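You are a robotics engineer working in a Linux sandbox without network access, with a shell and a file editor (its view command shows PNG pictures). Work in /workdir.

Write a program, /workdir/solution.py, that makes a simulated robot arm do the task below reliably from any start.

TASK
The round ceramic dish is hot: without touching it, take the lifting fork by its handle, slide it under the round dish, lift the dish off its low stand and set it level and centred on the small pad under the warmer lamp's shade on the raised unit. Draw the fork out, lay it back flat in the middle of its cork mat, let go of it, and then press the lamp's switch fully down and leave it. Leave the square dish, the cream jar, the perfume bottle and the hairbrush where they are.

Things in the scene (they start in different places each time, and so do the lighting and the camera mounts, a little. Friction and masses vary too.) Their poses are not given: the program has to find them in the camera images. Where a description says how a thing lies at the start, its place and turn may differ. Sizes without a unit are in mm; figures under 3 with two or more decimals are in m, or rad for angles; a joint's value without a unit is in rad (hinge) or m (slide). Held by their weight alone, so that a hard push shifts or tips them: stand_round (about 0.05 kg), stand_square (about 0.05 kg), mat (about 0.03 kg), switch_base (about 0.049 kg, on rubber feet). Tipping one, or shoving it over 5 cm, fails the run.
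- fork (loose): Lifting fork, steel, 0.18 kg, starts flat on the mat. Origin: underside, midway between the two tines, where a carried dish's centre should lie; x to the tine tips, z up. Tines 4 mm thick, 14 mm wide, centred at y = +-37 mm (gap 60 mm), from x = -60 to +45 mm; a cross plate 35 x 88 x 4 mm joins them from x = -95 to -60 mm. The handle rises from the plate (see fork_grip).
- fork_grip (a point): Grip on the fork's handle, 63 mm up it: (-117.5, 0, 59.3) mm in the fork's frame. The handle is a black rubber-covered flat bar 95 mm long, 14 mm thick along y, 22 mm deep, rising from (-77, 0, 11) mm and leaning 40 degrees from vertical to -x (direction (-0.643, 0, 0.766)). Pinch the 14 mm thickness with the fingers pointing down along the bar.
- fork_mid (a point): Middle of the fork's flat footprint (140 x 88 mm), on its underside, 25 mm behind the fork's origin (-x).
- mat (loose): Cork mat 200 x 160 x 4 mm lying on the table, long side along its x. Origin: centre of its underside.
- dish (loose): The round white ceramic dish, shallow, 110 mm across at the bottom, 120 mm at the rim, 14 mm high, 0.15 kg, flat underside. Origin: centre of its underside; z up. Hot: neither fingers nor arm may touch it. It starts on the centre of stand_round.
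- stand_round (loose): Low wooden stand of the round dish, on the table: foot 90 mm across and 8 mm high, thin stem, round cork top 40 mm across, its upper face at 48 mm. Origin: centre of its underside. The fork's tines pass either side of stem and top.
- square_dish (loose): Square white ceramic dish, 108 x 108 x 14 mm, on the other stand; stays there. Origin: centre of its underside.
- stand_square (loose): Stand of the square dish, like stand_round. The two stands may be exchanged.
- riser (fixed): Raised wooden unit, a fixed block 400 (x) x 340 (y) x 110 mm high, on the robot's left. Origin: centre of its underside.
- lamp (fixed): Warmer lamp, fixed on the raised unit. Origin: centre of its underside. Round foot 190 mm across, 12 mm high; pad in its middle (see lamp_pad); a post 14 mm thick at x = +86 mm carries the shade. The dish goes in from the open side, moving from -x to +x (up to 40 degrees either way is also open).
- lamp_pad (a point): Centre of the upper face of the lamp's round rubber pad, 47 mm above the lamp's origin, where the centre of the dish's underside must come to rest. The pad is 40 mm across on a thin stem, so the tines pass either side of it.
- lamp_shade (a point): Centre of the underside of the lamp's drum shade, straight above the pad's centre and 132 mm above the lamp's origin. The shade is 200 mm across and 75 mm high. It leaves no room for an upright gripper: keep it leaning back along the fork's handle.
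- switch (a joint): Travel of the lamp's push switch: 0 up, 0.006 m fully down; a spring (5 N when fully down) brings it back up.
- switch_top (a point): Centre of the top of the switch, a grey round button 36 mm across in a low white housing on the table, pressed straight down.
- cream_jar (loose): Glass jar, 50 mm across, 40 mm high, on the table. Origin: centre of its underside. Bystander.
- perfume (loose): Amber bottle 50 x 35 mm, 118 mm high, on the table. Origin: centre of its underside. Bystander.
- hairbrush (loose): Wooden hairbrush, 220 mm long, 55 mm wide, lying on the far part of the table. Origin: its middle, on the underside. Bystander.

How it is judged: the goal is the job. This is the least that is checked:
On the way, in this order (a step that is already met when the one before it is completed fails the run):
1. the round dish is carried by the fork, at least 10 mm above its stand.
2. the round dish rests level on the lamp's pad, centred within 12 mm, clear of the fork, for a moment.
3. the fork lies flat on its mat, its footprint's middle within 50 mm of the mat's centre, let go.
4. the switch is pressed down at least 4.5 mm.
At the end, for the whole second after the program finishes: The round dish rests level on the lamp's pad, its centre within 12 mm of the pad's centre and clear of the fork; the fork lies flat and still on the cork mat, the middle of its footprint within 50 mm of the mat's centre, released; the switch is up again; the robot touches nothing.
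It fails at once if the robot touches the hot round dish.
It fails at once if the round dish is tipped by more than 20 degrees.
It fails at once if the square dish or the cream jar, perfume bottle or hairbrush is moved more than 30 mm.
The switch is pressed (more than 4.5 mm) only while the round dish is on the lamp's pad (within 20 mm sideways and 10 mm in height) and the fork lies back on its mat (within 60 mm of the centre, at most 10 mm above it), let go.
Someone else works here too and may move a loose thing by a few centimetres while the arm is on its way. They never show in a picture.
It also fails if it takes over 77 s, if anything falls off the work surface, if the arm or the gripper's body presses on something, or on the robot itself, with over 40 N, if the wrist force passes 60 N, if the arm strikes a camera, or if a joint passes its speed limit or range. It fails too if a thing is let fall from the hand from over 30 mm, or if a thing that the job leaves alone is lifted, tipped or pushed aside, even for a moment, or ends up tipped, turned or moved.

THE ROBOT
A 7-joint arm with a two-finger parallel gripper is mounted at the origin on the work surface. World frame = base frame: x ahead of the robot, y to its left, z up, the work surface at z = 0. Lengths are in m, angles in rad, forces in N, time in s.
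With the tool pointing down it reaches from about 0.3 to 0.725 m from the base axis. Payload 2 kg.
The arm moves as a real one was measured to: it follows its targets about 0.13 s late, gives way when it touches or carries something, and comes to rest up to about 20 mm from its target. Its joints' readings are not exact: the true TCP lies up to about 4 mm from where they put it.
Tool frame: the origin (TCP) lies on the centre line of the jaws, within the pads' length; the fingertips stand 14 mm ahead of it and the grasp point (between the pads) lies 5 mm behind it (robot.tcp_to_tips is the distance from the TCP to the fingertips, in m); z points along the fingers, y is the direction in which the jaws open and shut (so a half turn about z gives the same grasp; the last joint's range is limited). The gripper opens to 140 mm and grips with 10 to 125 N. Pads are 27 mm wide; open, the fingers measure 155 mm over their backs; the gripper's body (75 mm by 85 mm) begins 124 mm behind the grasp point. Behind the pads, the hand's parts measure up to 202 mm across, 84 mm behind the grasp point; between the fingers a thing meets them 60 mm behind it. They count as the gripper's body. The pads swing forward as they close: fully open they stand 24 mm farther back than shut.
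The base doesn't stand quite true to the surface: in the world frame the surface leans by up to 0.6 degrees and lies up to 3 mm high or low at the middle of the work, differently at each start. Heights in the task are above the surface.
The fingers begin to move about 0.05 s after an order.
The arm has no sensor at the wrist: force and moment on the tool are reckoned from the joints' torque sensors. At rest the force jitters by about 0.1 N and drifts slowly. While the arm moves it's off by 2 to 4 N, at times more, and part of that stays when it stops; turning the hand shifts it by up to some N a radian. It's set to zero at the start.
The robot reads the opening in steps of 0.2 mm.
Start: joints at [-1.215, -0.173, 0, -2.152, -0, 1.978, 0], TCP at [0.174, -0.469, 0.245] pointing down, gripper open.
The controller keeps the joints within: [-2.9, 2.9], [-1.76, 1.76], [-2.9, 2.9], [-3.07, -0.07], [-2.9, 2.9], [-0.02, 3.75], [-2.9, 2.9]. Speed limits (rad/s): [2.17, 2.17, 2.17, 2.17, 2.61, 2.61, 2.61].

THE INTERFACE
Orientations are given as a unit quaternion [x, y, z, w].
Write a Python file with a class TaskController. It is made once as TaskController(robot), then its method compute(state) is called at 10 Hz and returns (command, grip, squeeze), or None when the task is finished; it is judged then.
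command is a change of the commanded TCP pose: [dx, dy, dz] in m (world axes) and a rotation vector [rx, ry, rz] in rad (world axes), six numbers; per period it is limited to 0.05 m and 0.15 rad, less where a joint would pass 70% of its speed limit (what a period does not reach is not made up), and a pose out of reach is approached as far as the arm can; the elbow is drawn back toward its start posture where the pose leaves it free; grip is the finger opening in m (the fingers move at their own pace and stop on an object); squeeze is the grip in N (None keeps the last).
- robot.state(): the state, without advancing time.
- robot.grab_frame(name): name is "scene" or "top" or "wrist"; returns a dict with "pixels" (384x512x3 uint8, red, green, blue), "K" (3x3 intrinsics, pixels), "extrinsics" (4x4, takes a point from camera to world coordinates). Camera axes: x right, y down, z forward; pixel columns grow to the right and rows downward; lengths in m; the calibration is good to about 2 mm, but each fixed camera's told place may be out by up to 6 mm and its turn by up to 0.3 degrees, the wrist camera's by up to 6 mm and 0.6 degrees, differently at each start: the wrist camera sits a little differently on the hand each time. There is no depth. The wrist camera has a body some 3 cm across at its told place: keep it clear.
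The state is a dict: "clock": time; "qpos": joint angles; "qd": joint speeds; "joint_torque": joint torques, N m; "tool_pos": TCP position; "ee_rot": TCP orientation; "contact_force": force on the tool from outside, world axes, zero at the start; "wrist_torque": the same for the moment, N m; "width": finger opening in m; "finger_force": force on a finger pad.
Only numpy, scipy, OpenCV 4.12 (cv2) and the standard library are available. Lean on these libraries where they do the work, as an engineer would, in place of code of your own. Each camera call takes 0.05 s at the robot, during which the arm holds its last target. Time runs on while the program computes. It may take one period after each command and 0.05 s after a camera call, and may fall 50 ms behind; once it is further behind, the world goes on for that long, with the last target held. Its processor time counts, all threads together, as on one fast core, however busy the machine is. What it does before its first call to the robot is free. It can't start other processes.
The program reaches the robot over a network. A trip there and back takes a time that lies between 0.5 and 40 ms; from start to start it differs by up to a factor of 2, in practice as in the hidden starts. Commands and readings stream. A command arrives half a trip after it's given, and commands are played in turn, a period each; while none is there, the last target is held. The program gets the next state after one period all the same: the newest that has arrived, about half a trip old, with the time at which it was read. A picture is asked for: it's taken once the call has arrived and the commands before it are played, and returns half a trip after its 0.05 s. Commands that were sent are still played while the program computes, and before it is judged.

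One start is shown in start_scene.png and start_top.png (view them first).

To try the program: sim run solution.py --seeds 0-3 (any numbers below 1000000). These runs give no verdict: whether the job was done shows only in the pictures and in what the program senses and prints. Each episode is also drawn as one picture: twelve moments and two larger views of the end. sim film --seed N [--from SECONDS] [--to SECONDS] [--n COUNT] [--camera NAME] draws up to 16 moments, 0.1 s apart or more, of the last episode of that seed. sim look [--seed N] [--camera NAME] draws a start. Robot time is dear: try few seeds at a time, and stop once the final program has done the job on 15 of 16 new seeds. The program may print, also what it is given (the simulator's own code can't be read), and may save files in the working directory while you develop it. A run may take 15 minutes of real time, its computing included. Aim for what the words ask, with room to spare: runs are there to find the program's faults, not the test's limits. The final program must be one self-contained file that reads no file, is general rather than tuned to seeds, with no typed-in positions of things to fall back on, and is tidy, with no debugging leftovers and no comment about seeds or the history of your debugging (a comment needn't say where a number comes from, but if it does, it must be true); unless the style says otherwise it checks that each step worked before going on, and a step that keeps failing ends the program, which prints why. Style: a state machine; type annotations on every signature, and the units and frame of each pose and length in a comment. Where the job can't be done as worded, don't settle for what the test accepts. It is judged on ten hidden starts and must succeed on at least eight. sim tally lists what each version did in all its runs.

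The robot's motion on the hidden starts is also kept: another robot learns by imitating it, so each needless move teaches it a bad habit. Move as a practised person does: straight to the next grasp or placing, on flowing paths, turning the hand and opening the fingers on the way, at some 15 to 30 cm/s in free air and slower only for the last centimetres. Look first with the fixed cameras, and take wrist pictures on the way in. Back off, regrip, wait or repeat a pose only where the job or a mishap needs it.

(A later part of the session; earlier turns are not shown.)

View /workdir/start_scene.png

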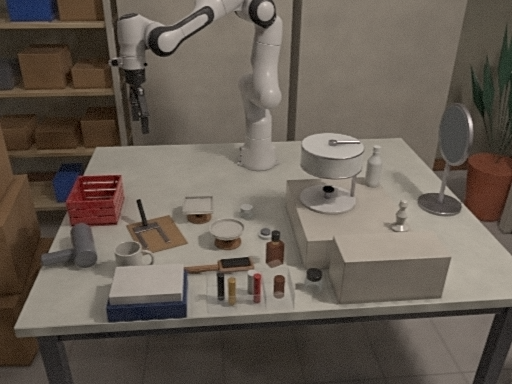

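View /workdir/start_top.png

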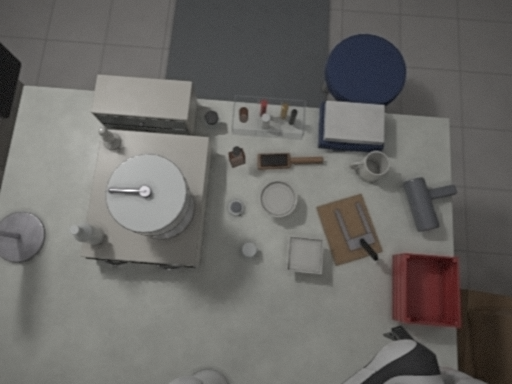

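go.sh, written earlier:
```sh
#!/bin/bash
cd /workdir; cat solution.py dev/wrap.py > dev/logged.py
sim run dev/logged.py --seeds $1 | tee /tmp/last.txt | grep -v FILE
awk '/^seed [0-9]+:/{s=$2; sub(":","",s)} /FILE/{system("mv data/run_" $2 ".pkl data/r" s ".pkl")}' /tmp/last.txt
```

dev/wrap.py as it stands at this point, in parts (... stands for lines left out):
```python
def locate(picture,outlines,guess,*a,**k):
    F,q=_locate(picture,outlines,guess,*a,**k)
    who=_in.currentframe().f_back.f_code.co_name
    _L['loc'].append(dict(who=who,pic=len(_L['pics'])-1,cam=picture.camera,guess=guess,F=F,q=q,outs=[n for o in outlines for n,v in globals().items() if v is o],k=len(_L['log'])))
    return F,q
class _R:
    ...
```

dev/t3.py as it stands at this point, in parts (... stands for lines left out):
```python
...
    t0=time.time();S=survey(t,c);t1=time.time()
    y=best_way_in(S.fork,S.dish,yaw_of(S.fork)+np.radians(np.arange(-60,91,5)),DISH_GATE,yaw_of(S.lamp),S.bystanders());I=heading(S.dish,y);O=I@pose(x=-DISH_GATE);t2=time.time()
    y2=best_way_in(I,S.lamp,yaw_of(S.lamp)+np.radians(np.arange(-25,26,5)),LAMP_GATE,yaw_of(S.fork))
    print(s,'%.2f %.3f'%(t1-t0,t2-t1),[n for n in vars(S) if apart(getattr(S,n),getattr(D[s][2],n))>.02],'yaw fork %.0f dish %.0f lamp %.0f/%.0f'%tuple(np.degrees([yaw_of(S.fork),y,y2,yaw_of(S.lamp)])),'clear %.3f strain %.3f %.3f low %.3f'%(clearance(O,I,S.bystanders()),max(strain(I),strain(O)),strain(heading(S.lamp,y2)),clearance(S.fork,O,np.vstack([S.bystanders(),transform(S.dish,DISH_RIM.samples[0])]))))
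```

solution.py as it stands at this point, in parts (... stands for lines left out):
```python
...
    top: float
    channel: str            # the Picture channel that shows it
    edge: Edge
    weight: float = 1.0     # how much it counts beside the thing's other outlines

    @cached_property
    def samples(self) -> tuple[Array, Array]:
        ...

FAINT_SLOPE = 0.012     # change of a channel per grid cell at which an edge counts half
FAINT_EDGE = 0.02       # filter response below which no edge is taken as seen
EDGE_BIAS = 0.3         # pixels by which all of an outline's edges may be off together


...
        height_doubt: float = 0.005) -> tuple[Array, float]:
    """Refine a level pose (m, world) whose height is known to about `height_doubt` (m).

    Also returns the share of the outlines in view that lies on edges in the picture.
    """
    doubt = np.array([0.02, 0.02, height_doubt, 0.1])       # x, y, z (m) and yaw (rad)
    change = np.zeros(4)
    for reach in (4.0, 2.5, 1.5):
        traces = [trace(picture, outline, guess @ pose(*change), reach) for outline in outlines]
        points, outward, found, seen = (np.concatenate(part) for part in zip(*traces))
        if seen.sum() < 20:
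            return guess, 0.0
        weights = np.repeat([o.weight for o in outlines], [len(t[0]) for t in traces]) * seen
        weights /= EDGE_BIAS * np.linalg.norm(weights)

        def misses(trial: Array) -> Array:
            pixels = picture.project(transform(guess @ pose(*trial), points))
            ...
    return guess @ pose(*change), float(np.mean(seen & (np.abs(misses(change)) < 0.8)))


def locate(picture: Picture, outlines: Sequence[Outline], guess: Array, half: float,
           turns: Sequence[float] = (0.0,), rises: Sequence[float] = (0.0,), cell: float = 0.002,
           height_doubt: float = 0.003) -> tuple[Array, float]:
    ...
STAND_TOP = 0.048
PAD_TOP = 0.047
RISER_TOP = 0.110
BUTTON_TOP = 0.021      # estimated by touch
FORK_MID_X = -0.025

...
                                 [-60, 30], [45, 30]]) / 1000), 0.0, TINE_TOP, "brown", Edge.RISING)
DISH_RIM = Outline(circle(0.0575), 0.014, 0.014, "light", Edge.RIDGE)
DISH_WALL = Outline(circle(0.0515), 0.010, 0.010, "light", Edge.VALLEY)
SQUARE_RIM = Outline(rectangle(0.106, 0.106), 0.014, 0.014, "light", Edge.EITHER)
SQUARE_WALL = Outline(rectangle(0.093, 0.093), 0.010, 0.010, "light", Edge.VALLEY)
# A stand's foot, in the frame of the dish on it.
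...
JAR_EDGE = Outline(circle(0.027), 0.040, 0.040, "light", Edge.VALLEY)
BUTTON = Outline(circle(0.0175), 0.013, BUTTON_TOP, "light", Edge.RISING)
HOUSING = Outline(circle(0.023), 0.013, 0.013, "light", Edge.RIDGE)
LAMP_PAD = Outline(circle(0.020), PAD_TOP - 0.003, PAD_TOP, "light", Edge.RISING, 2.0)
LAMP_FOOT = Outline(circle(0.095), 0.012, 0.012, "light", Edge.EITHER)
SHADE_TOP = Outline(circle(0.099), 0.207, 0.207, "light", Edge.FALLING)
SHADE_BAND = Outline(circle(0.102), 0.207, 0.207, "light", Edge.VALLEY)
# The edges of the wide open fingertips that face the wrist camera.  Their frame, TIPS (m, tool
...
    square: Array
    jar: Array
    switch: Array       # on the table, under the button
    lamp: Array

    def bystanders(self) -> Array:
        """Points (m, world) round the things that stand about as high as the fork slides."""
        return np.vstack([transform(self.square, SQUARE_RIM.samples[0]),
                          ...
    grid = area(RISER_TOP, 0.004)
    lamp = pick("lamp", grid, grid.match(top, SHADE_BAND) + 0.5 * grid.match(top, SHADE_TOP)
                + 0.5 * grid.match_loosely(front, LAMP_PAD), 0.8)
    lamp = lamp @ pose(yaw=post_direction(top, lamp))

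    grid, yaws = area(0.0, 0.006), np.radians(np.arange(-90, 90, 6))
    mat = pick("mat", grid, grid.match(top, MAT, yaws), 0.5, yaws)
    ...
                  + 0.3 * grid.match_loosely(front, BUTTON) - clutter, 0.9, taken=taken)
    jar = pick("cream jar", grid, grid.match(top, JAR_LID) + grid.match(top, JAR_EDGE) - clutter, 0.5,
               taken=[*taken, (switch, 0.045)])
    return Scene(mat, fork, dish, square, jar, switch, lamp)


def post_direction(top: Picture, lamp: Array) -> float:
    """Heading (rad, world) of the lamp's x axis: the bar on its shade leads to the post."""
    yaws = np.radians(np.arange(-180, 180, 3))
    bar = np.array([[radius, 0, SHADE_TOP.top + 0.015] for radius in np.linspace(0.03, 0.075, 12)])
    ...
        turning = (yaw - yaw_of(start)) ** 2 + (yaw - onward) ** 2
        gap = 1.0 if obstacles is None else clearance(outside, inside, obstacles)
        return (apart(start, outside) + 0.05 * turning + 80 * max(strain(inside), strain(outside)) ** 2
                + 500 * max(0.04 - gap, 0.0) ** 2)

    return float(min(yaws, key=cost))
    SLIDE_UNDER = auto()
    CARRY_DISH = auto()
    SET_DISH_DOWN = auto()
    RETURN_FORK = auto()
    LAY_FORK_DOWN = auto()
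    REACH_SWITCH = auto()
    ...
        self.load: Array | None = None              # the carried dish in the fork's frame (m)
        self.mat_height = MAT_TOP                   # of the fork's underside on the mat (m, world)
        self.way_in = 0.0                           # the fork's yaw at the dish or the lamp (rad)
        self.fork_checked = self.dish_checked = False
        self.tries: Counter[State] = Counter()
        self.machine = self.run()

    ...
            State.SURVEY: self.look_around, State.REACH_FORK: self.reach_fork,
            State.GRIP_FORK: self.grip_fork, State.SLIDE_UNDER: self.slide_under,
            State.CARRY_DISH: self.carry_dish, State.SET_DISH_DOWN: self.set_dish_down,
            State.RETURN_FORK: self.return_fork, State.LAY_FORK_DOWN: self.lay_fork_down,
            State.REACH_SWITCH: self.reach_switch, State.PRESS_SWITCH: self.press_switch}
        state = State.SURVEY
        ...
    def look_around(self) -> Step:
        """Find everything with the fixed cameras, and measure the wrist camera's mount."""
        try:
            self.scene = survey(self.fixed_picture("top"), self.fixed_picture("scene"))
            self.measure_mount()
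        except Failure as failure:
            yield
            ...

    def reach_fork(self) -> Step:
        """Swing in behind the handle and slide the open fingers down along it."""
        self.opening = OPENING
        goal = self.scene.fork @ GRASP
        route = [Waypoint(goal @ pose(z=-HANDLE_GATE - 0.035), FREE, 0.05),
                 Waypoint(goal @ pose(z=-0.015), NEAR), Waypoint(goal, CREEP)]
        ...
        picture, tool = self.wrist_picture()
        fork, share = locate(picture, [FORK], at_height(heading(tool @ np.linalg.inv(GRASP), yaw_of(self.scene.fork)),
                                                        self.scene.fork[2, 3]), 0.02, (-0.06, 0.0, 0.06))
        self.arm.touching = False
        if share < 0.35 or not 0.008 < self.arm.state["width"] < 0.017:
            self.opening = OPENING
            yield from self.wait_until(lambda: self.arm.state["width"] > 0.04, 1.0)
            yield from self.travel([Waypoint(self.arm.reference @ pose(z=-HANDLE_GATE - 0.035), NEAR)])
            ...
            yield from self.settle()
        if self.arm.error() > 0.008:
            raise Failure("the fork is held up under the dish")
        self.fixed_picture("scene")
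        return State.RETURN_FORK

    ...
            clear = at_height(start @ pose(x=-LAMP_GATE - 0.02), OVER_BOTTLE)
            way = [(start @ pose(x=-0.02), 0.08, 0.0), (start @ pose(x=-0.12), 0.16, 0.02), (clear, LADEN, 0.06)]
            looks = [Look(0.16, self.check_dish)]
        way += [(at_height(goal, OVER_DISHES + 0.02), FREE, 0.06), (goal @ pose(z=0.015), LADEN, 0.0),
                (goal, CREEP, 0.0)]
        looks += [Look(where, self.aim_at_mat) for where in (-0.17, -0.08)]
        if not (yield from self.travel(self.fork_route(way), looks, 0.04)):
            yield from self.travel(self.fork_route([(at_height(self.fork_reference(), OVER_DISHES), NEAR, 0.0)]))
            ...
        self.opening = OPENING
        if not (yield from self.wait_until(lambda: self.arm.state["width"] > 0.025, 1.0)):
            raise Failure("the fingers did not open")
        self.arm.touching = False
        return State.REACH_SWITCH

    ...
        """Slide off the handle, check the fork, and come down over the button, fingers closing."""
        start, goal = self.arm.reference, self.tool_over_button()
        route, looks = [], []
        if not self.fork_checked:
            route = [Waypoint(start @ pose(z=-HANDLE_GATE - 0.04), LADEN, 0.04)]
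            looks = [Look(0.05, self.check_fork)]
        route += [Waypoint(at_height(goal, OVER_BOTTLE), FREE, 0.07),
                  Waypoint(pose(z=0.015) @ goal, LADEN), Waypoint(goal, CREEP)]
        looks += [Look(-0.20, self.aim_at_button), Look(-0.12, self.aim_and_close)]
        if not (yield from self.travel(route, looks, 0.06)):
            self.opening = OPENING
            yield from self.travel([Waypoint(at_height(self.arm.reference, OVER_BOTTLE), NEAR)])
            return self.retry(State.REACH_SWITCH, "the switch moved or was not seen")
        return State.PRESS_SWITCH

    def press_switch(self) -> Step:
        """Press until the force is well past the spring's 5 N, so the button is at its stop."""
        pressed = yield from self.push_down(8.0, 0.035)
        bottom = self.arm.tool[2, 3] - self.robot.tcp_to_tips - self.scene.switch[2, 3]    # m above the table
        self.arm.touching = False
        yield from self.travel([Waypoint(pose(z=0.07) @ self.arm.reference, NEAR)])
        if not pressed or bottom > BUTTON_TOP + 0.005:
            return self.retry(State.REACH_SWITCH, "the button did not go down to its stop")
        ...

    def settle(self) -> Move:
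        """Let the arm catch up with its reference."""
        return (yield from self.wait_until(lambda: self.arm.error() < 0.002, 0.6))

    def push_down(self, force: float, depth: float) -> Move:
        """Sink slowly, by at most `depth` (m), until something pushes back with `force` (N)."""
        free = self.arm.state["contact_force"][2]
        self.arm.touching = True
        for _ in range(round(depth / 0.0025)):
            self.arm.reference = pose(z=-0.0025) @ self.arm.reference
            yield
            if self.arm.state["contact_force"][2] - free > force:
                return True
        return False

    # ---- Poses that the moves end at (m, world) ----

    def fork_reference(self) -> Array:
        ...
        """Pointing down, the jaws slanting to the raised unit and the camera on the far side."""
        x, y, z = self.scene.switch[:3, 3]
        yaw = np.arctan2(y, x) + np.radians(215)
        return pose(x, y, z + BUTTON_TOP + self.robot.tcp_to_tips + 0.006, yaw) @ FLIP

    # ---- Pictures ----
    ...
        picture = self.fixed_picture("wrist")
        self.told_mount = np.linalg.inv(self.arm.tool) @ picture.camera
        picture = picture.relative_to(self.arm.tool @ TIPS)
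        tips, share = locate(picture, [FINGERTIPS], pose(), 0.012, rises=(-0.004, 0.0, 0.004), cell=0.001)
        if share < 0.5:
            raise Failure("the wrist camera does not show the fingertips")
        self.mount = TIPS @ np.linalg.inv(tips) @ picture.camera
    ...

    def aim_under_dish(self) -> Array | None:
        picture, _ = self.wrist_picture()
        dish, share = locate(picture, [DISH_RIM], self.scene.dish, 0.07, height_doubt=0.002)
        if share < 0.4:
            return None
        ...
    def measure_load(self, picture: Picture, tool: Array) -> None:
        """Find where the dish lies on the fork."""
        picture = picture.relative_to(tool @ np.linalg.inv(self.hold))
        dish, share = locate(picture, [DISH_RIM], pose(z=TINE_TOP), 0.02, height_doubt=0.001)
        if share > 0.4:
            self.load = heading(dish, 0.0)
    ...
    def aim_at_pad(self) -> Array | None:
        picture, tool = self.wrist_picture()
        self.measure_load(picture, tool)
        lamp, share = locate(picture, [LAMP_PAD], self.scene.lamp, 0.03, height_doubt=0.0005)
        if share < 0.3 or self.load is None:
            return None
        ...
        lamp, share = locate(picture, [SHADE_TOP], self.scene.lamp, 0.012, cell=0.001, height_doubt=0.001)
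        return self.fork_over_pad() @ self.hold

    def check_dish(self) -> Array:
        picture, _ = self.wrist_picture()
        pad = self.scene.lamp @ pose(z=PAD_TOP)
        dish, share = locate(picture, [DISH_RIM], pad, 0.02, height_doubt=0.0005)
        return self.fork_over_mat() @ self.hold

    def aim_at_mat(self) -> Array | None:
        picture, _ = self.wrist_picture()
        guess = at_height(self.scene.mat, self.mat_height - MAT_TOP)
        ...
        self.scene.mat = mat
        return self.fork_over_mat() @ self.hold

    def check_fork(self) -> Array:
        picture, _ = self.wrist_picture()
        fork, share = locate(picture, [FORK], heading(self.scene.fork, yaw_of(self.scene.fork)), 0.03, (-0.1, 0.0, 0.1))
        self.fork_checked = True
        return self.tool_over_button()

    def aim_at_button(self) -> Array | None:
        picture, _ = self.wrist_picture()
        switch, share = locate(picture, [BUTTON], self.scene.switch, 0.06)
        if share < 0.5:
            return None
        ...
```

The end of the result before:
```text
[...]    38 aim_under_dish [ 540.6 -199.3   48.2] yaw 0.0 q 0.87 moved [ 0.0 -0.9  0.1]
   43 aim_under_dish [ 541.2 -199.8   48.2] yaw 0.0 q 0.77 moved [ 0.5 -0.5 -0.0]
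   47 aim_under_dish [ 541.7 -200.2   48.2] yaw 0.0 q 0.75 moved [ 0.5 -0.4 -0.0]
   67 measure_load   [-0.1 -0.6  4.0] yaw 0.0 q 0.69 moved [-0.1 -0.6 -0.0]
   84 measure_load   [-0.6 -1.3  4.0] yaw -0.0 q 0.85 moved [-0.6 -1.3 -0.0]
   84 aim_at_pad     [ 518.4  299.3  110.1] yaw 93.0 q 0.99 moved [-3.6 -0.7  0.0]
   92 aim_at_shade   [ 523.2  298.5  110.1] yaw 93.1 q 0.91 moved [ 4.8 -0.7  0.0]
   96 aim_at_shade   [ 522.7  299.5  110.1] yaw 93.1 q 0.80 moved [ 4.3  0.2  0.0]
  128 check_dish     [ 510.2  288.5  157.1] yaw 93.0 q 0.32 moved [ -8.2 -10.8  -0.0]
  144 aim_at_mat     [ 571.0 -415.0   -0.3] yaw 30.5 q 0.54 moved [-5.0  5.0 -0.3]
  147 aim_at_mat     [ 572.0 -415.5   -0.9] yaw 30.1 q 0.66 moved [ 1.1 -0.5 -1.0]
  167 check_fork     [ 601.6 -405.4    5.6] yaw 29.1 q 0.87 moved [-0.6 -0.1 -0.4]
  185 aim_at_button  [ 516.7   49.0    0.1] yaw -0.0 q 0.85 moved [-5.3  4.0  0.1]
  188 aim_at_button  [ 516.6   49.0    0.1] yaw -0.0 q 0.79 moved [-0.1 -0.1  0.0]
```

```bash
cd /workdir; cat > dev/ev.py <<'E'
import sys,pickle;sys.path.insert(0,'.')
from solution import *
np.set_printoptions(precision=1,suppress=True,linewidth=220)
ims=[]
for s in sys.argv[1:]:
    L=pickle.load(open(f'data/r{s}.pkl','rb'));S=[Picture(f['pixels'],f['K'],f['extrinsics']) for f in L['pics'] if f['name']=='scene']
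    pad,q=locate(S[0],[LAMP_PAD],heading(at_height(L['scene']['lamp'],.11),0),.04,height_doubt=1e-4);P=pad@pose(z=PAD_TOP);print(s,'pad',pad[:3,3]*1e3,'%.2f'%q,end=' ')
    row=[]
    for p in (S[0],S[1],S[-1]):
        u=p.project(P[None,:3,3])[0];o=(u-[40,28]).astype(int);im=p.rgb[o[1]:o[1]+56,o[0]:o[0]+80];im=cv2.resize(np.clip((im-im.min())*255/(im.max()-im.min()),0,255).astype(np.uint8),None,fx=6,fy=6,interpolation=cv2.INTER_CUBIC)
        for r,z in((.06,.014),(.02,0)) if p is S[0] else ((.06,.014),):
          for v in p.project(transform(P,np.c_[circle(r)[::2,0],np.full(36,z)])): cv2.circle(im,tuple(np.rint((v-o+.5)*6-.5).astype(int)),1,(255,0,0),-1)
        if p is not S[0]:
          for O in(Outline(circle(.0595),.014,.014,'light',Edge.RISING),Outline(circle(.055),.012,.012,'light',Edge.VALLEY)):
            F,q=locate(p,[O],P,.025,height_doubt=1e-4);print('|',(F-P)[:2,3]*1e3,'%.2f'%q,end=' ')
        row.append(im)
    c=[c for c in L['loc'] if c['who']=='check_dish']
    if c:
        c=c[0];f=L['pics'][c['pic']];p=Picture(f['pixels'],f['K'],c['cam']);u=p.project(c['guess'][None,:3,3])[0];o=np.maximum(u-[80,56],0).astype(int);im=cv2.resize(f['pixels'][o[1]:o[1]+112,o[0]:o[0]+160],None,fx=3,fy=3,interpolation=cv2.INTER_CUBIC)
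        for v in p.project(transform(c['guess'],DISH_RIM.samples[0][::4])): cv2.circle(im,tuple(np.rint((v-o+.5)*3-.5).astype(int)),1,(255,0,0),-1)
    row.append(im);ims.append(np.hstack(row));print()
cv2.imwrite('pics/a.png',np.vstack(ims)[...,::-1])
E
python3 dev/ev.py 4 6
cat > dev/t8.py <<'E'
import sys,pickle;sys.path.insert(0,'.')
from solution import *
np.set_printoptions(precision=2,suppress=True,linewidth=220)
L=pickle.load(open('data/r6.pkl','rb'))
for c in L['loc'][2:7]:
    f=L['pics'][c['pic']];p=Picture(f['pixels'],f['K'],c['cam']);o=[globals()[n] for n in c['outs']]
    print(c['who'],[(locate(p,o,pose(z=dz)@c['F'],.02,height_doubt=hd)[0][2,3]*1e3).round(1) for hd in(.003,.03) for dz in(-.005,0,.005)])
E
python3 dev/t8.py
```

View /workdir/pics/a.png

```text
4 pad [477.8 280.9 110. ] 0.82 | [-4.  -8.3] 0.96 | [-10.3  -6.3] 0.71 | [-4.  -8.3] 0.96 | [-10.3  -6.3] 0.71 
6 pad [526.1 300.1 110. ] 0.79 | [-1.4 -1.2] 0.76 | [-10.6   7.1] 0.52 | [-3.6 -0.6] 0.84 | [-11.6   4.4] 0.49 
aim_at_fork [np.float64(-0.8), np.float64(4.0), np.float64(8.3), np.float64(3.6), np.float64(4.0), np.float64(4.4)]
aim_at_fork [np.float64(-1.0), np.float64(4.0), np.float64(8.4), np.float64(3.9), np.float64(4.0), np.float64(4.2)]
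grip_fork [np.float64(-0.8), np.float64(4.2), np.float64(8.4), np.float64(4.3), np.float64(4.5), np.float64(4.7)]
aim_under_dish [np.float64(43.4), np.float64(48.0), np.float64(52.7), np.float64(45.0), np.float64(46.0), np.float64(50.4)]
aim_under_dish [np.float64(43.4), np.float64(48.6), np.float64(53.1), np.float64(47.7), np.float64(49.4), np.float64(49.7)]
```

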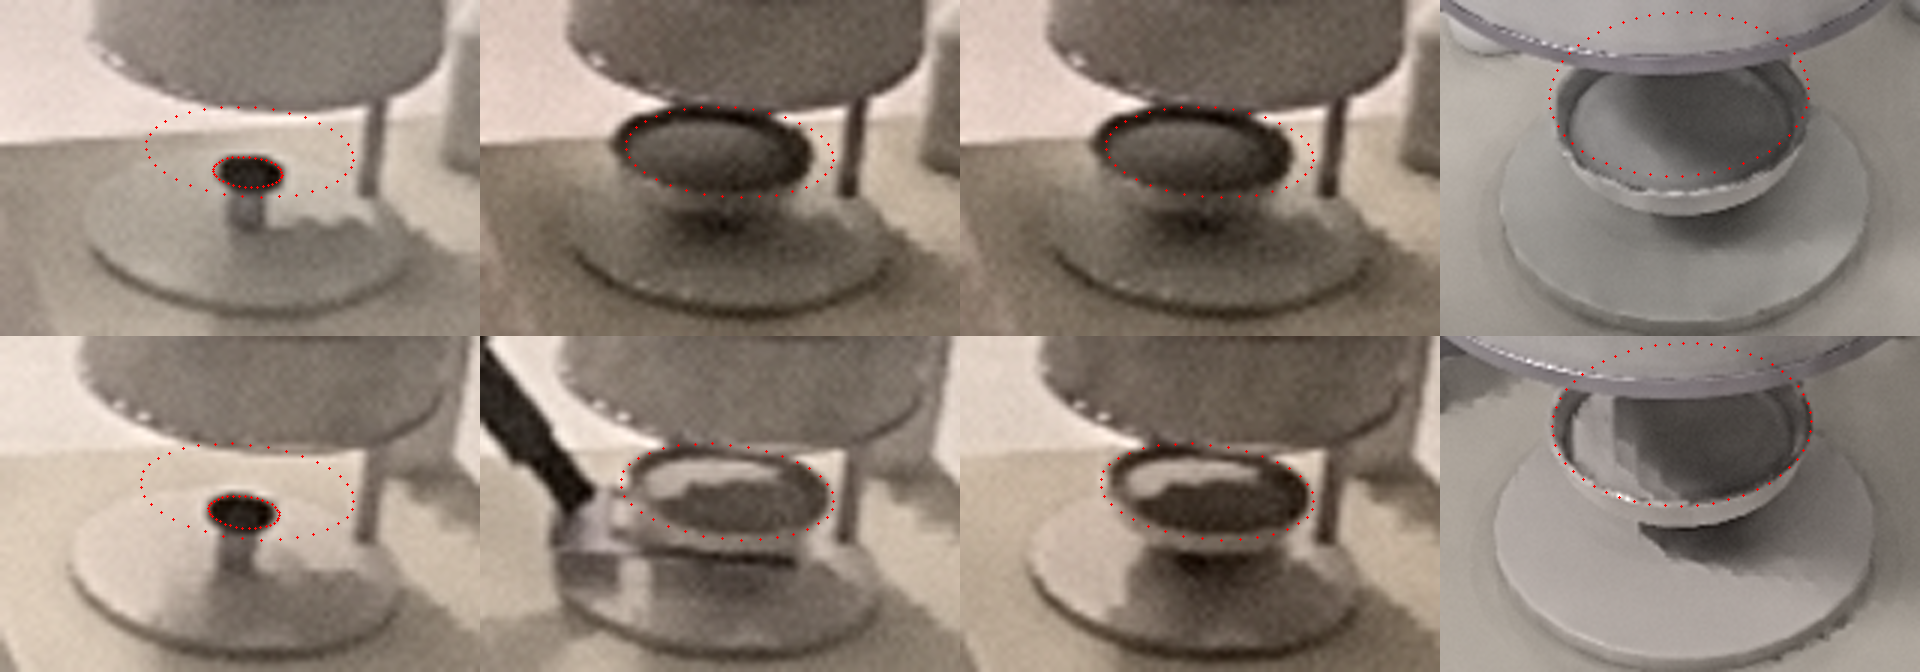

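```bash
cd /workdir; python3 - <<'E'
s=open('solution.py').read()
def rep(a,b):
    global s
    assert s.count(a)==1,(s.count(a),a);s=s.replace(a,b)
def cut(a,b,new):
    global s
    i=s.index(a);j=s.index(b,i);s=s[:i]+new+s[j:]
rep("EDGE_BIAS = 0.3 ","EDGE_BIAS = 0.1 ")
rep("    weight: float = 1.0     # how much it counts beside the thing's other outlines\n","")
rep('''        weights = np.repeat([o.weight for o in outlines], [len(t[0]) for t in traces]) * seen
        weights /= EDGE_BIAS * np.linalg.norm(weights)
''','''        weights = seen / (EDGE_BIAS * np.sqrt(seen.sum()))
''')
cut("def fit(","    \"\"\"Refine","def fit(picture: Picture, outline: Outline, guess: Array, height_doubt: float) -> tuple[Array, float]:\n")
rep("share of the outlines in view","share of the outline in view")
cut("        traces = [","        if seen.sum()","        points, outward, found, seen = trace(picture, outline, guess @ pose(*change), reach)\n")
cut("def locate(","\n\n# ----",'''def locate(picture: Picture, outline: Outline, guess: Array, half: float,
           turns: Sequence[float] = (0.0,), rises: Sequence[float] = (0.0,), cell: float = 0.002,
           height_doubt: float = 0.002) -> tuple[Array, float]:
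    """Search +-`half` (m) about a pose (m, world) at some turns (rad) and rises (m), then `fit`."""
    yaws = yaw_of(guess) + np.asarray(turns)
    grids = [Grid(pose(z=rise) @ guess, half, cell) for rise in rises]
    found = [grid.best(grid.match(picture, outline, yaws), yaws) for grid in grids]
    return fit(picture, outline, max(found, key=lambda item: item[1])[0], height_doubt)
''')
import re
s=re.sub(r"locate\(picture, \[(\w+)\]",r"locate(picture, \1",s)
rep('Edge.RISING, 2.0)','Edge.RISING)')
rep('LAMP_FOOT = Outline(circle(0.095), 0.012, 0.012, "light", Edge.EITHER)\n','')
rep('SQUARE_RIM = ','SHADED_DISH = Outline(circle(0.059), 0.014, 0.014, "light", Edge.RISING)\nSQUARE_RIM = ')
rep("rises=(-0.004, 0.0, 0.004), cell=0.001)","rises=(-0.004, 0.0, 0.004),\n                             cell=0.001, height_doubt=0.005)")
rep("                + 500 * max(0.04 - gap, 0.0) ** 2)","                + 500 * max(0.04 - gap, 0.0) ** 2 + 200 * max(0.012 - gap, 0.0))")
rep("    lamp: Array\n","    lamp: Array\n    pad_from_front: Array   # the bare pad's top where the front camera, with its own error, puts it\n")
rep("    return Scene(mat, fork, dish, square, jar, switch, lamp)","    return Scene(mat, fork, dish, square, jar, switch, lamp, seen @ pose(z=PAD_TOP))")
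rep("    lamp = lamp @ pose(yaw=post_direction(top, lamp))\n",'''    seen, share = locate(front, LAMP_PAD, lamp, 0.04, height_doubt=0.0001)
    if share < 0.4:
        raise Failure("the front camera does not show the lamp's pad")
    lamp = lamp @ pose(yaw=post_direction(top, lamp))
''')
rep("        self.fork_checked = self.dish_checked = False\n","        self.fork_checked = False                   # whether it has been seen back on the mat\n")
cut('''        self.fixed_picture("scene")
        return State.RETURN_FORK''','''        way += [(at_height(goal, OVER_DISHES + 0.02)''','''        return State.CHECK_DISH

    def check_dish(self) -> Step:
        """Compare the dish with the pad in the front camera, and lift it again if it is off."""
        pad = self.scene.pad_from_front
        dish, share = locate(self.fixed_picture("scene"), SHADED_DISH, pad, 0.025, height_doubt=0.0001)
        if share < 0.3:
            yield
            return self.retry(State.CHECK_DISH, "the dish is not seen on the pad")
        if apart(dish, pad) < 0.008:
            return State.RETURN_FORK
        again = self.retry(State.SET_DISH_DOWN, f"the dish is {1000 * apart(dish, pad):.0f} mm off centre")
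        self.scene.lamp = pose(*(pad - dish)[:2, 3]) @ self.scene.lamp
        over = self.fork_over_pad()
        yield from self.travel(self.fork_route([(at_height(self.fork_reference(), over[2, 3]), CREEP, 0.0),
                                                (over, CREEP, 0.0)]))
        yield from self.settle()
        return again

    def return_fork(self) -> Step:
        """Draw the fork out and bring it back over the middle of its mat."""
        start, goal = self.fork_reference(), self.fork_over_mat()
        way = []
        if apart(start, self.scene.lamp) < DISH_GATE:
            clear = at_height(start @ pose(x=-LAMP_GATE), OVER_BOTTLE)
            way = [(start @ pose(x=-0.02), 0.08, 0.0), (start @ pose(x=-0.12), 0.16, 0.02), (clear, LADEN, 0.06)]
''')
rep("        looks += [Look(where, self.aim_at_mat)","        looks = [Look(where, self.aim_at_mat)")
rep("    RETURN_FORK = auto()","    CHECK_DISH = auto()\n    RETURN_FORK = auto()")
rep("            State.RETURN_FORK: self.return_fork, State.LAY","            State.CHECK_DISH: self.check_dish,\n            State.RETURN_FORK: self.return_fork, State.LAY")
cut("    def check_dish(self) -> Array:","    def aim_at_mat","")
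cut("        lamp, share = locate(picture, SHADE_TOP","    def aim_at_mat",'''        lamp, share = locate(picture, SHADE_TOP, self.scene.lamp, 0.012, cell=0.001, height_doubt=0.001)
        if self.load is None:
            return None
        if share > 0.5:
            self.scene.lamp = heading(lamp, yaw_of(self.scene.lamp))
        return self.fork_over_pad() @ self.hold

''')
rep("self.scene.lamp, 0.03, height_doubt=0.0005)","self.scene.lamp, 0.03, height_doubt=0.0002)")
rep("pose(z=TINE_TOP), 0.02, height_doubt=0.001)","pose(z=TINE_TOP), 0.02, height_doubt=0.0005)")
rep("self.scene.dish, 0.07, height_doubt=0.002)","self.scene.dish, 0.07, height_doubt=0.001)")
rep("self.scene.switch, 0.06)","self.scene.switch, 0.06, height_doubt=0.001)")
cut("    def check_fork(","    def aim_at_button",'''    def check_fork(self) -> Array | None:
        """See that the fork lies in the middle of the mat, at the mat's height."""
        picture, _ = self.wrist_picture()
        guess = heading(self.scene.fork, yaw_of(self.scene.fork))
        fork, share = locate(picture, FORK, guess, 0.03, (-0.1, 0.0, 0.1), height_doubt=0.01)
        self.fork_checked = (share > 0.35 and abs(fork[2, 3] - self.mat_height) < 0.008
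                             and apart(fork @ pose(x=FORK_MID_X), self.scene.mat) < 0.03)
        return self.tool_over_button() if self.fork_checked else None

''')
rep('''        return State.PRESS_SWITCH

''','''        if not self.fork_checked:
            raise Failure("the fork was not seen lying in the middle of its mat")
        return State.PRESS_SWITCH

''')
cut("        self.arm.touching = True\n        for _","    # ---- Poses",'''        for _ in range(round(depth / 0.0025)):
            self.arm.reference = pose(z=-0.0025) @ self.arm.reference
            yield
            if self.arm.state["contact_force"][2] - free > force:
                return True
        return False

''')
rep('''        self.opening = OPENING
        if not (yield from self.wait_until(lambda: self.arm.state["width"] > 0.025''','''        self.opening, self.arm.touching = OPENING, True
        if not (yield from self.wait_until(lambda: self.arm.state["width"] > 0.025''')
rep("        self.arm.touching = False\n        yield from self.travel([Waypoint(pose(z=0.07)","        yield from self.travel([Waypoint(pose(z=0.07)")
rep("self.arm.error() < 0.002, 0.6","self.arm.error() < 0.003, 0.6")
rep("tcp_to_tips + 0.006, yaw","tcp_to_tips + 0.004, yaw")
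rep("BUTTON_TOP = 0.021 ","BUTTON_TOP = 0.022 ")
open('solution.py','w').write(s)
s=open('dev/wrap.py').read()
rep("[n for o in outlines for n,v in globals().items() if v is o]","[n for n,v in globals().items() if v is outlines]")
open('dev/wrap.py','w').write(s)
s=open('dev/ev.py').read()
s=s.replace("[LAMP_PAD]","LAMP_PAD").replace("[O]","O").replace("(Outline(circle(.0595),.014,.014,'light',Edge.RISING),Outline(circle(.055),.012,.012,'light',Edge.VALLEY))","(SHADED_DISH,)")
s=s[:s.index("    c=[c for")]+"    ims.append(cv2.resize(np.hstack(row[1:]),None,fx=.6,fy=.6,interpolation=cv2.INTER_AREA));cv2.putText(ims[-1],s,(4,20),0,.7,(255,255,0),2);print()\nims+=[ims[0]*0]*(-len(ims)%3)\ncv2.imwrite('pics/a.png',np.vstack([np.hstack(ims[i:i+3]) for i in range(0,len(ims),3)])[...,::-1])\n"
open('dev/ev.py','w').write(s)
s=open('dev/t3.py').read().replace("for n in vars(S) if","for n in vars(D[s][2]) if");open('dev/t3.py','w').write(s)
E
python3 dev/t3.py | sed -n '14p;17p;19p;22p'; for s in 9 14 17 3; do dev/go.sh $s-$s; done; python3 dev/rep.py l 9 14 17 3; python3 dev/ev.py 9 14 17 3
```

View /workdir/pics/a.png

```text
9 1.02 0.012 [] yaw fork 36 dish 91 lamp 86/111 clear 0.015 strain 0.093 0.000 low 0.015
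12 1.03 0.014 [] yaw fork 36 dish 71 lamp 80/105 clear 0.031 strain 0.045 0.000 low 0.001
14 0.95 0.015 [] yaw fork 6 dish 41 lamp 86/111 clear 0.022 strain 0.000 0.000 low 0.000
17 0.96 0.012 ['dish'] yaw fork 42 dish 82 lamp 95/90 clear 0.025 strain 0.047 0.000 low 0.025
seed 9: ran (27.52 s, 0.82 s of it while the program computed)
  peaks (forces smoothed over 0.04 s; joint_speed as a share of its limit): {'wrist_N': 16.87, 'joint_speed': 0.67}
  printed:
    Trying SET_DISH_DOWN again: the dish is 8 mm off centre.
    Done: the dish is on the pad, the fork on its mat, and the switch was pressed.
seed 9 drawn, picture: /workdir/pics/film_28_9.png
1 run
seed 14: ran (27.47 s, 0.84 s of it while the program computed)
  peaks (forces smoothed over 0.04 s; joint_speed as a share of its limit): {'wrist_N': 11.67, 'joint_speed': 0.43}
  printed:
    Trying SET_DISH_DOWN again: the dish is 9 mm off centre.
    Done: the dish is on the pad, the fork on its mat, and the switch was pressed.
seed 14 drawn, picture: /workdir/pics/film_29_14.png
1 run
seed 17: ran (22.71 s, 0.74 s of it while the program computed)
  peaks (forces smoothed over 0.04 s; joint_speed as a share of its limit): {'wrist_N': 12.13, 'joint_speed': 0.43}
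  printed:
    Done: the dish is on the pad, the fork on its mat, and the switch was pressed.
seed 17 drawn, picture: /workdir/pics/film_30_17.png
1 run
seed 3: ran (24.75 s, 0.69 s of it while the program computed)
  peaks (forces smoothed over 0.04 s; joint_speed as a share of its limit): {'wrist_N': 18.03, 'joint_speed': 0.37}
  printed:
    Done: the dish is on the pad, the fork on its mat, and the switch was pressed.
seed 3 drawn, picture: /workdir/pics/film_31_3.png
1 run
== seed 9 mount [ 1.3  3.1  0.1] hold [-1.3 -0.4 -0.4] [ 0.1  0.0 -0.0] cpu max 0.05
  off-path max mm @end time: reach_for 7.3@3.9 grip_fork 1.7@4.2 slide_und 12.1@7.7 carry_dis 6.2@12.1 set_dish_ 2.9@15.8 check_dis 3.6@14.6 return_fo 6.0@19.7 lay_fork_ 5.0@20.4 reach_swi 10.2@24.1 press_swi 7.7@26.0 end 4.1@26.1
    0 survey         [ 554.5  329.9  110.0] yaw -0.0 q 0.64 moved [-3.5 -2.1 -0.0]
    0 measure_mount  [-1.3  3.0  0.1] yaw -0.1 q 1.00 moved [-1.3  3.0  0.1]
   12 aim_at_fork    [ 620.9 -264.8    3.8] yaw 33.8 q 0.84 moved [-6.1  2.2 -0.2]
   16 aim_at_fork    [ 619.6 -264.3    3.1] yaw 34.2 q 0.73 moved [-1.3  0.5 -0.7]
   21 aim_at_fork    [ 616.5 -266.2    2.8] yaw 34.1 q 0.69 moved [-3.1 -1.9 -0.4]
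   30 grip_fork      [ 618.3 -265.7    2.1] yaw 34.3 q 0.82 moved [ 0.9  1.1 -0.7]
   30 aim_under_dish [546.1 -80.0  46.1] yaw 0.6 q 1.00 moved [-11.9  -2.0   0.0]
   41 aim_under_dish [547.2 -81.2  47.0] yaw 0.5 q 0.98 moved [ 1.1 -1.2  0.9]
   47 aim_under_dish [549.1 -82.3  47.8] yaw 0.6 q 0.95 moved [ 1.8 -1.1  0.9]
   51 aim_under_dish [549.2 -83.0  48.1] yaw 0.7 q 1.00 moved [ 0.1 -0.6  0.2]
   72 measure_load   [-2.4  0.5  4.0] yaw 0.1 q 0.99 moved [-2.4  0.5 -0.0]
   85 measure_load   [-2.9  0.5  4.1] yaw 0.0 q 0.91 moved [-2.9  0.5  0.1]
   85 aim_at_pad     [ 547.6  329.6  108.1] yaw 111.0 q 0.71 moved [-10.4  -2.4   0.0]
   93 aim_at_shade   [ 550.3  326.5  107.6] yaw 110.2 q 0.88 moved [ 2.8 -3.1 -0.5]
   97 aim_at_shade   [ 551.1  331.9  106.8] yaw 111.6 q 0.64 moved [ 0.8  5.4 -0.8]
  114 check_dish     [ 561.0  334.6  157.0] yaw -1.3 q 0.77 moved [ 6.5  4.8 -0.0]
  138 check_dish     [ 553.4  331.7  157.0] yaw 1.4 q 0.68 moved [-1.1  1.8 -0.0]
  165 aim_at_mat     [ 594.2 -292.4   -2.0] yaw 40.9 q 0.61 moved [-5.8 -4.4 -0.1]
  168 aim_at_mat     [ 593.0 -292.3   -1.2] yaw 40.9 q 0.71 moved [-1.2  0.2  0.7]
  188 check_fork     [ 619.9 -275.5    2.3] yaw 39.9 q 0.78 moved [ 1.1  1.7 -1.2]
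  204 aim_at_button  [ 456.1   94.9    0.1] yaw 0.0 q 0.58 moved [-8.9 -7.1  0.1]
  208 aim_at_button  [ 457.1   95.5    0.1] yaw 0.0 q 0.54 moved [ 1.1  0.7  0.0]
== seed 14 mount [-1.5  1.5 -0.4] hold [ 0.0  0.0 -0.4] [-0.0  0.0  0.1] cpu max 0.04
  off-path max mm @end time: reach_for 6.3@4.2 grip_fork 1.4@4.5 slide_und 9.7@7.9 carry_dis 13.9@11.9 set_dish_ 3.6@15.7 check_dis 5.8@14.5 return_fo 3.9@19.7 lay_fork_ 1.5@20.3 reach_swi 7.6@24.0 press_swi 7.1@25.9 end 3.8@26.0
    0 survey         [ 576.5  331.6  110.0] yaw -0.0 q 0.99 moved [ 6.5 -4.4  0.0]
    0 measure_mount  [ 1.5  1.5 -0.4] yaw 0.0 q 0.97 moved [ 1.5  1.5 -0.4]
   15 aim_at_fork    [ 613.2 -333.4    3.3] yaw 7.8 q 0.88 moved [-4.8 -0.4 -0.7]
   19 aim_at_fork    [ 615.0 -332.8    3.1] yaw 7.9 q 0.89 moved [ 1.7  0.6 -0.2]
   24 aim_at_fork    [ 614.4 -333.3    2.4] yaw 7.8 q 0.87 moved [-0.6 -0.5 -0.7]
   33 grip_fork      [ 615.1 -332.5    2.1] yaw 7.9 q 0.81 moved [ 0.0 -0.2 -0.3]
   46 aim_under_dish [552.8  -0.1  45.8] yaw 0.0 q 0.99 moved [-5.2 -0.1 -0.3]
   50 aim_under_dish [553.2  -0.2  45.6] yaw 0.1 q 0.98 moved [ 0.5 -0.0 -0.2]
   55 aim_under_dish [553.5  -0.6  45.6] yaw -0.2 q 0.95 moved [ 0.2 -0.4  0.0]
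   60 aim_under_dish [553.4  -1.2  45.7] yaw -0.2 q 0.94 moved [-0.1 -0.6  0.1]
   74 measure_load   [ 2.0 -0.6  4.0] yaw -0.2 q 0.90 moved [ 2.0 -0.6 -0.0]
   83 measure_load   [ 1.6 -0.0  4.1] yaw 0.1 q 0.93 moved [ 1.6 -0.0  0.1]
   83 aim_at_pad     [ 568.2  328.7  108.1] yaw 111.0 q 0.71 moved [-1.8 -7.3  0.0]
   91 aim_at_shade   [ 570.5  328.1  107.3] yaw 111.1 q 0.89 moved [ 2.3 -0.6 -0.7]
   95 aim_at_shade   [ 570.9  329.7  106.4] yaw 110.7 q 0.88 moved [ 0.3  1.6 -0.9]
  113 check_dish     [ 572.4  339.8  157.0] yaw -0.2 q 0.61 moved [-4.0  8.2 -0.0]
  138 check_dish     [ 580.9  332.9  157.0] yaw 1.0 q 0.63 moved [ 4.4  1.3 -0.0]
  166 aim_at_mat     [ 606.4 -352.0   -2.6] yaw 15.8 q 0.66 moved [ 0.4 -4.0 -0.7]
  169 aim_at_mat     [ 605.2 -351.8   -1.2] yaw 16.0 q 0.64 moved [-1.2  0.2  0.7]
  188 check_fork     [ 630.1 -344.7    2.4] yaw 16.0 q 0.86 moved [-0.2  0.4  0.3]
  205 aim_at_button  [ 575.8  102.7    0.1] yaw 0.0 q 0.82 moved [-0.2 -5.3  0.1]
  208 aim_at_button  [ 576.7  103.4    0.1] yaw 0.0 q 0.93 moved [ 0.9  0.6  0.1]
== seed 17 mount [ 4.1  0.3  2.7] hold [-0.4 -0.2 -0.9] [ 0.1  0.1  0.1] cpu max 0.04
  off-path max mm @end time: reach_for 6.1@3.6 grip_fork 1.5@4.0 slide_und 5.0@6.7 carry_dis 3.0@10.5 set_dish_ 2.3@11.7 return_fo 3.8@15.2 lay_fork_ 3.7@15.9 reach_swi 12.0@19.2 press_swi 12.2@21.2 end 8.1@21.3
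    0 survey         [ 497.1  187.4  110.0] yaw 0.0 q 0.65 moved [15.1 -4.6 -0.0]
    0 measure_mount  [-4.3 -0.2  2.7] yaw -0.4 q 0.97 moved [-4.3 -0.2  2.7]
   11 aim_at_fork    [ 592.1 -320.1    3.7] yaw 43.6 q 0.66 moved [ 7.1 -5.1 -0.3]
   15 aim_at_fork    [ 591.5 -319.8    2.8] yaw 44.4 q 0.85 moved [-0.7  0.4 -0.9]
   20 aim_at_fork    [ 590.7 -320.5    1.9] yaw 44.6 q 0.77 moved [-0.8 -0.7 -0.9]
   29 grip_fork      [ 590.9 -319.5    1.7] yaw 44.5 q 0.77 moved [ 0.3  0.4 -0.3]
   34 aim_under_dish [581.2 -73.0  46.0] yaw -0.3 q 0.94 moved [ 2.2 -4.0  0.4]
   40 aim_under_dish [582.5 -75.1  47.1] yaw -0.3 q 0.88 moved [ 1.3 -2.1  1.1]
   44 aim_under_dish [582.5 -76.1  48.1] yaw 0.1 q 0.84 moved [ 0.0 -1.1  0.9]
   48 aim_under_dish [582.6 -76.5  48.7] yaw -0.2 q 0.96 moved [ 0.0 -0.4  0.6]
   64 measure_load   [-0.1 -1.8  4.2] yaw -0.1 q 0.95 moved [-0.1 -1.8  0.2]
   71 measure_load   [ 0.3 -1.9  4.0] yaw 0.1 q 0.90 moved [ 0.3 -1.9 -0.0]
   71 aim_at_pad     [ 487.1  189.7  107.7] yaw 90.0 q 0.69 moved [ 5.1 -2.3  0.0]
   79 aim_at_shade   [ 487.2  184.0  108.1] yaw 90.1 q 0.96 moved [ 0.2 -5.7  0.4]
   83 aim_at_shade   [ 487.4  186.7  108.9] yaw 90.3 q 0.76 moved [ 0.2  2.7  0.8]
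  100 check_dish     [ 495.8  182.2  157.0] yaw 4.7 q 0.84 moved [-1.4 -5.2 -0.0]
  123 aim_at_mat     [ 566.9 -324.6   -3.6] yaw 38.0 q 0.56 moved [ 2.9 -6.6 -1.3]
  126 aim_at_mat     [ 570.4 -328.0   -4.6] yaw 38.1 q 0.26 moved [ 3.5 -3.4 -2.3]
  146 check_fork     [ 595.4 -313.8    0.9] yaw 37.2 q 0.84 moved [ 1.5  0.5 -1.8]
  159 aim_at_button  [430.6 -13.6   0.2] yaw -0.2 q 0.76 moved [ 1.6 -7.6  0.2]
  163 aim_at_button  [431.4 -13.5   0.3] yaw -0.2 q 0.85 moved [ 0.8  0.0  0.1]
== seed 3 mount [ 1.0  0.1  1.4] hold [-0.3 -0.2 -0.5] [ 0.0  0.2  0.2] cpu max 0.05
  off-path max mm @end time: reach_for 5.0@3.6 grip_fork 2.5@3.9 slide_und 7.7@7.1 carry_dis 6.3@11.7 set_dish_ 2.3@12.9 return_fo 3.6@16.9 lay_fork_ 4.0@17.6 reach_swi 9.8@21.2 press_swi 7.0@23.2 end 2.0@23.3
    0 survey         [ 506.0  303.5  110.0] yaw -0.0 q 0.69 moved [12.0 -0.5 -0.0]
    0 measure_mount  [-1.0  0.3  1.4] yaw 0.1 q 1.00 moved [-1.0  0.3  1.4]
   11 aim_at_fork    [ 518.3 -316.4    1.7] yaw 35.1 q 0.95 moved [-6.7  4.6 -2.3]
   15 aim_at_fork    [ 519.3 -314.7   -0.1] yaw 35.3 q 0.95 moved [ 1.0  1.7 -1.8]
   20 aim_at_fork    [ 520.4 -314.1   -1.4] yaw 35.3 q 0.95 moved [ 1.0  0.6 -1.2]
   29 grip_fork      [ 519.8 -312.9   -1.6] yaw 35.2 q 0.88 moved [ 0.6  0.0 -0.3]
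   29 aim_under_dish [ 649.7 -173.8   42.2] yaw -0.6 q 1.00 moved [-7.3  9.2 -0.2]
   38 aim_under_dish [ 649.5 -176.1   43.4] yaw -0.7 q 0.93 moved [-0.2 -2.2  1.2]
   42 aim_under_dish [ 649.5 -177.1   44.3] yaw -0.8 q 0.95 moved [-0.0 -1.1  0.9]
   47 aim_under_dish [ 649.8 -177.4   44.6] yaw -0.6 q 0.97 moved [ 0.3 -0.3  0.3]
   68 measure_load   [-2.9  2.5  4.0] yaw -0.2 q 0.96 moved [-2.9  2.5  0.0]
   84 measure_load   [-3.7  2.0  4.0] yaw -0.2 q 0.90 moved [-3.7  2.0  0.0]
   84 aim_at_pad     [ 484.6  306.8  104.4] yaw 102.0 q 0.96 moved [-9.4  2.8  0.0]
   92 aim_at_shade   [ 486.7  303.9  103.6] yaw 100.9 q 0.68 moved [ 2.1 -2.9 -0.8]
   96 aim_at_shade   [ 486.5  305.3  102.7] yaw 102.3 q 0.78 moved [-0.3  1.5 -0.9]
  113 check_dish     [ 503.8  305.1  157.0] yaw 0.5 q 0.55 moved [-2.3  1.6 -0.0]
  141 aim_at_mat     [ 503.9 -337.4   -7.6] yaw 31.7 q 0.64 moved [-6.1  4.6 -1.9]
  144 aim_at_mat     [ 504.0 -337.0   -7.1] yaw 31.6 q 0.72 moved [ 0.1  0.3 -1.5]
  164 check_fork     [ 530.1 -324.9   -2.8] yaw 31.2 q 0.97 moved [-0.1  1.5 -1.9]
  181 aim_at_button  [ 437.5   86.0    0.2] yaw -0.0 q 0.69 moved [-3.5  2.0  0.2]
  184 aim_at_button  [ 439.1   86.9    0.3] yaw -0.2 q 0.76 moved [ 1.6  0.9  0.2]
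9 pad [558.1 337.1 110. ] 0.62 | [ 3.6 -2.5] 0.71 | [-2. -4.] 0.76 
14 pad [576.4 331.7 110. ] 1.00 | [-4.   8.2] 0.62 | [5.1 0. ] 0.65 
17 pad [494.8 180.2 110. ] 0.69 | [0.8 2.5] 0.98 | [-2.9  0.9] 0.63 
3 pad [503.9 297.5 110. ] 0.67 | [0.  7.5] 0.55 | [0.2 7. ] 0.56
```

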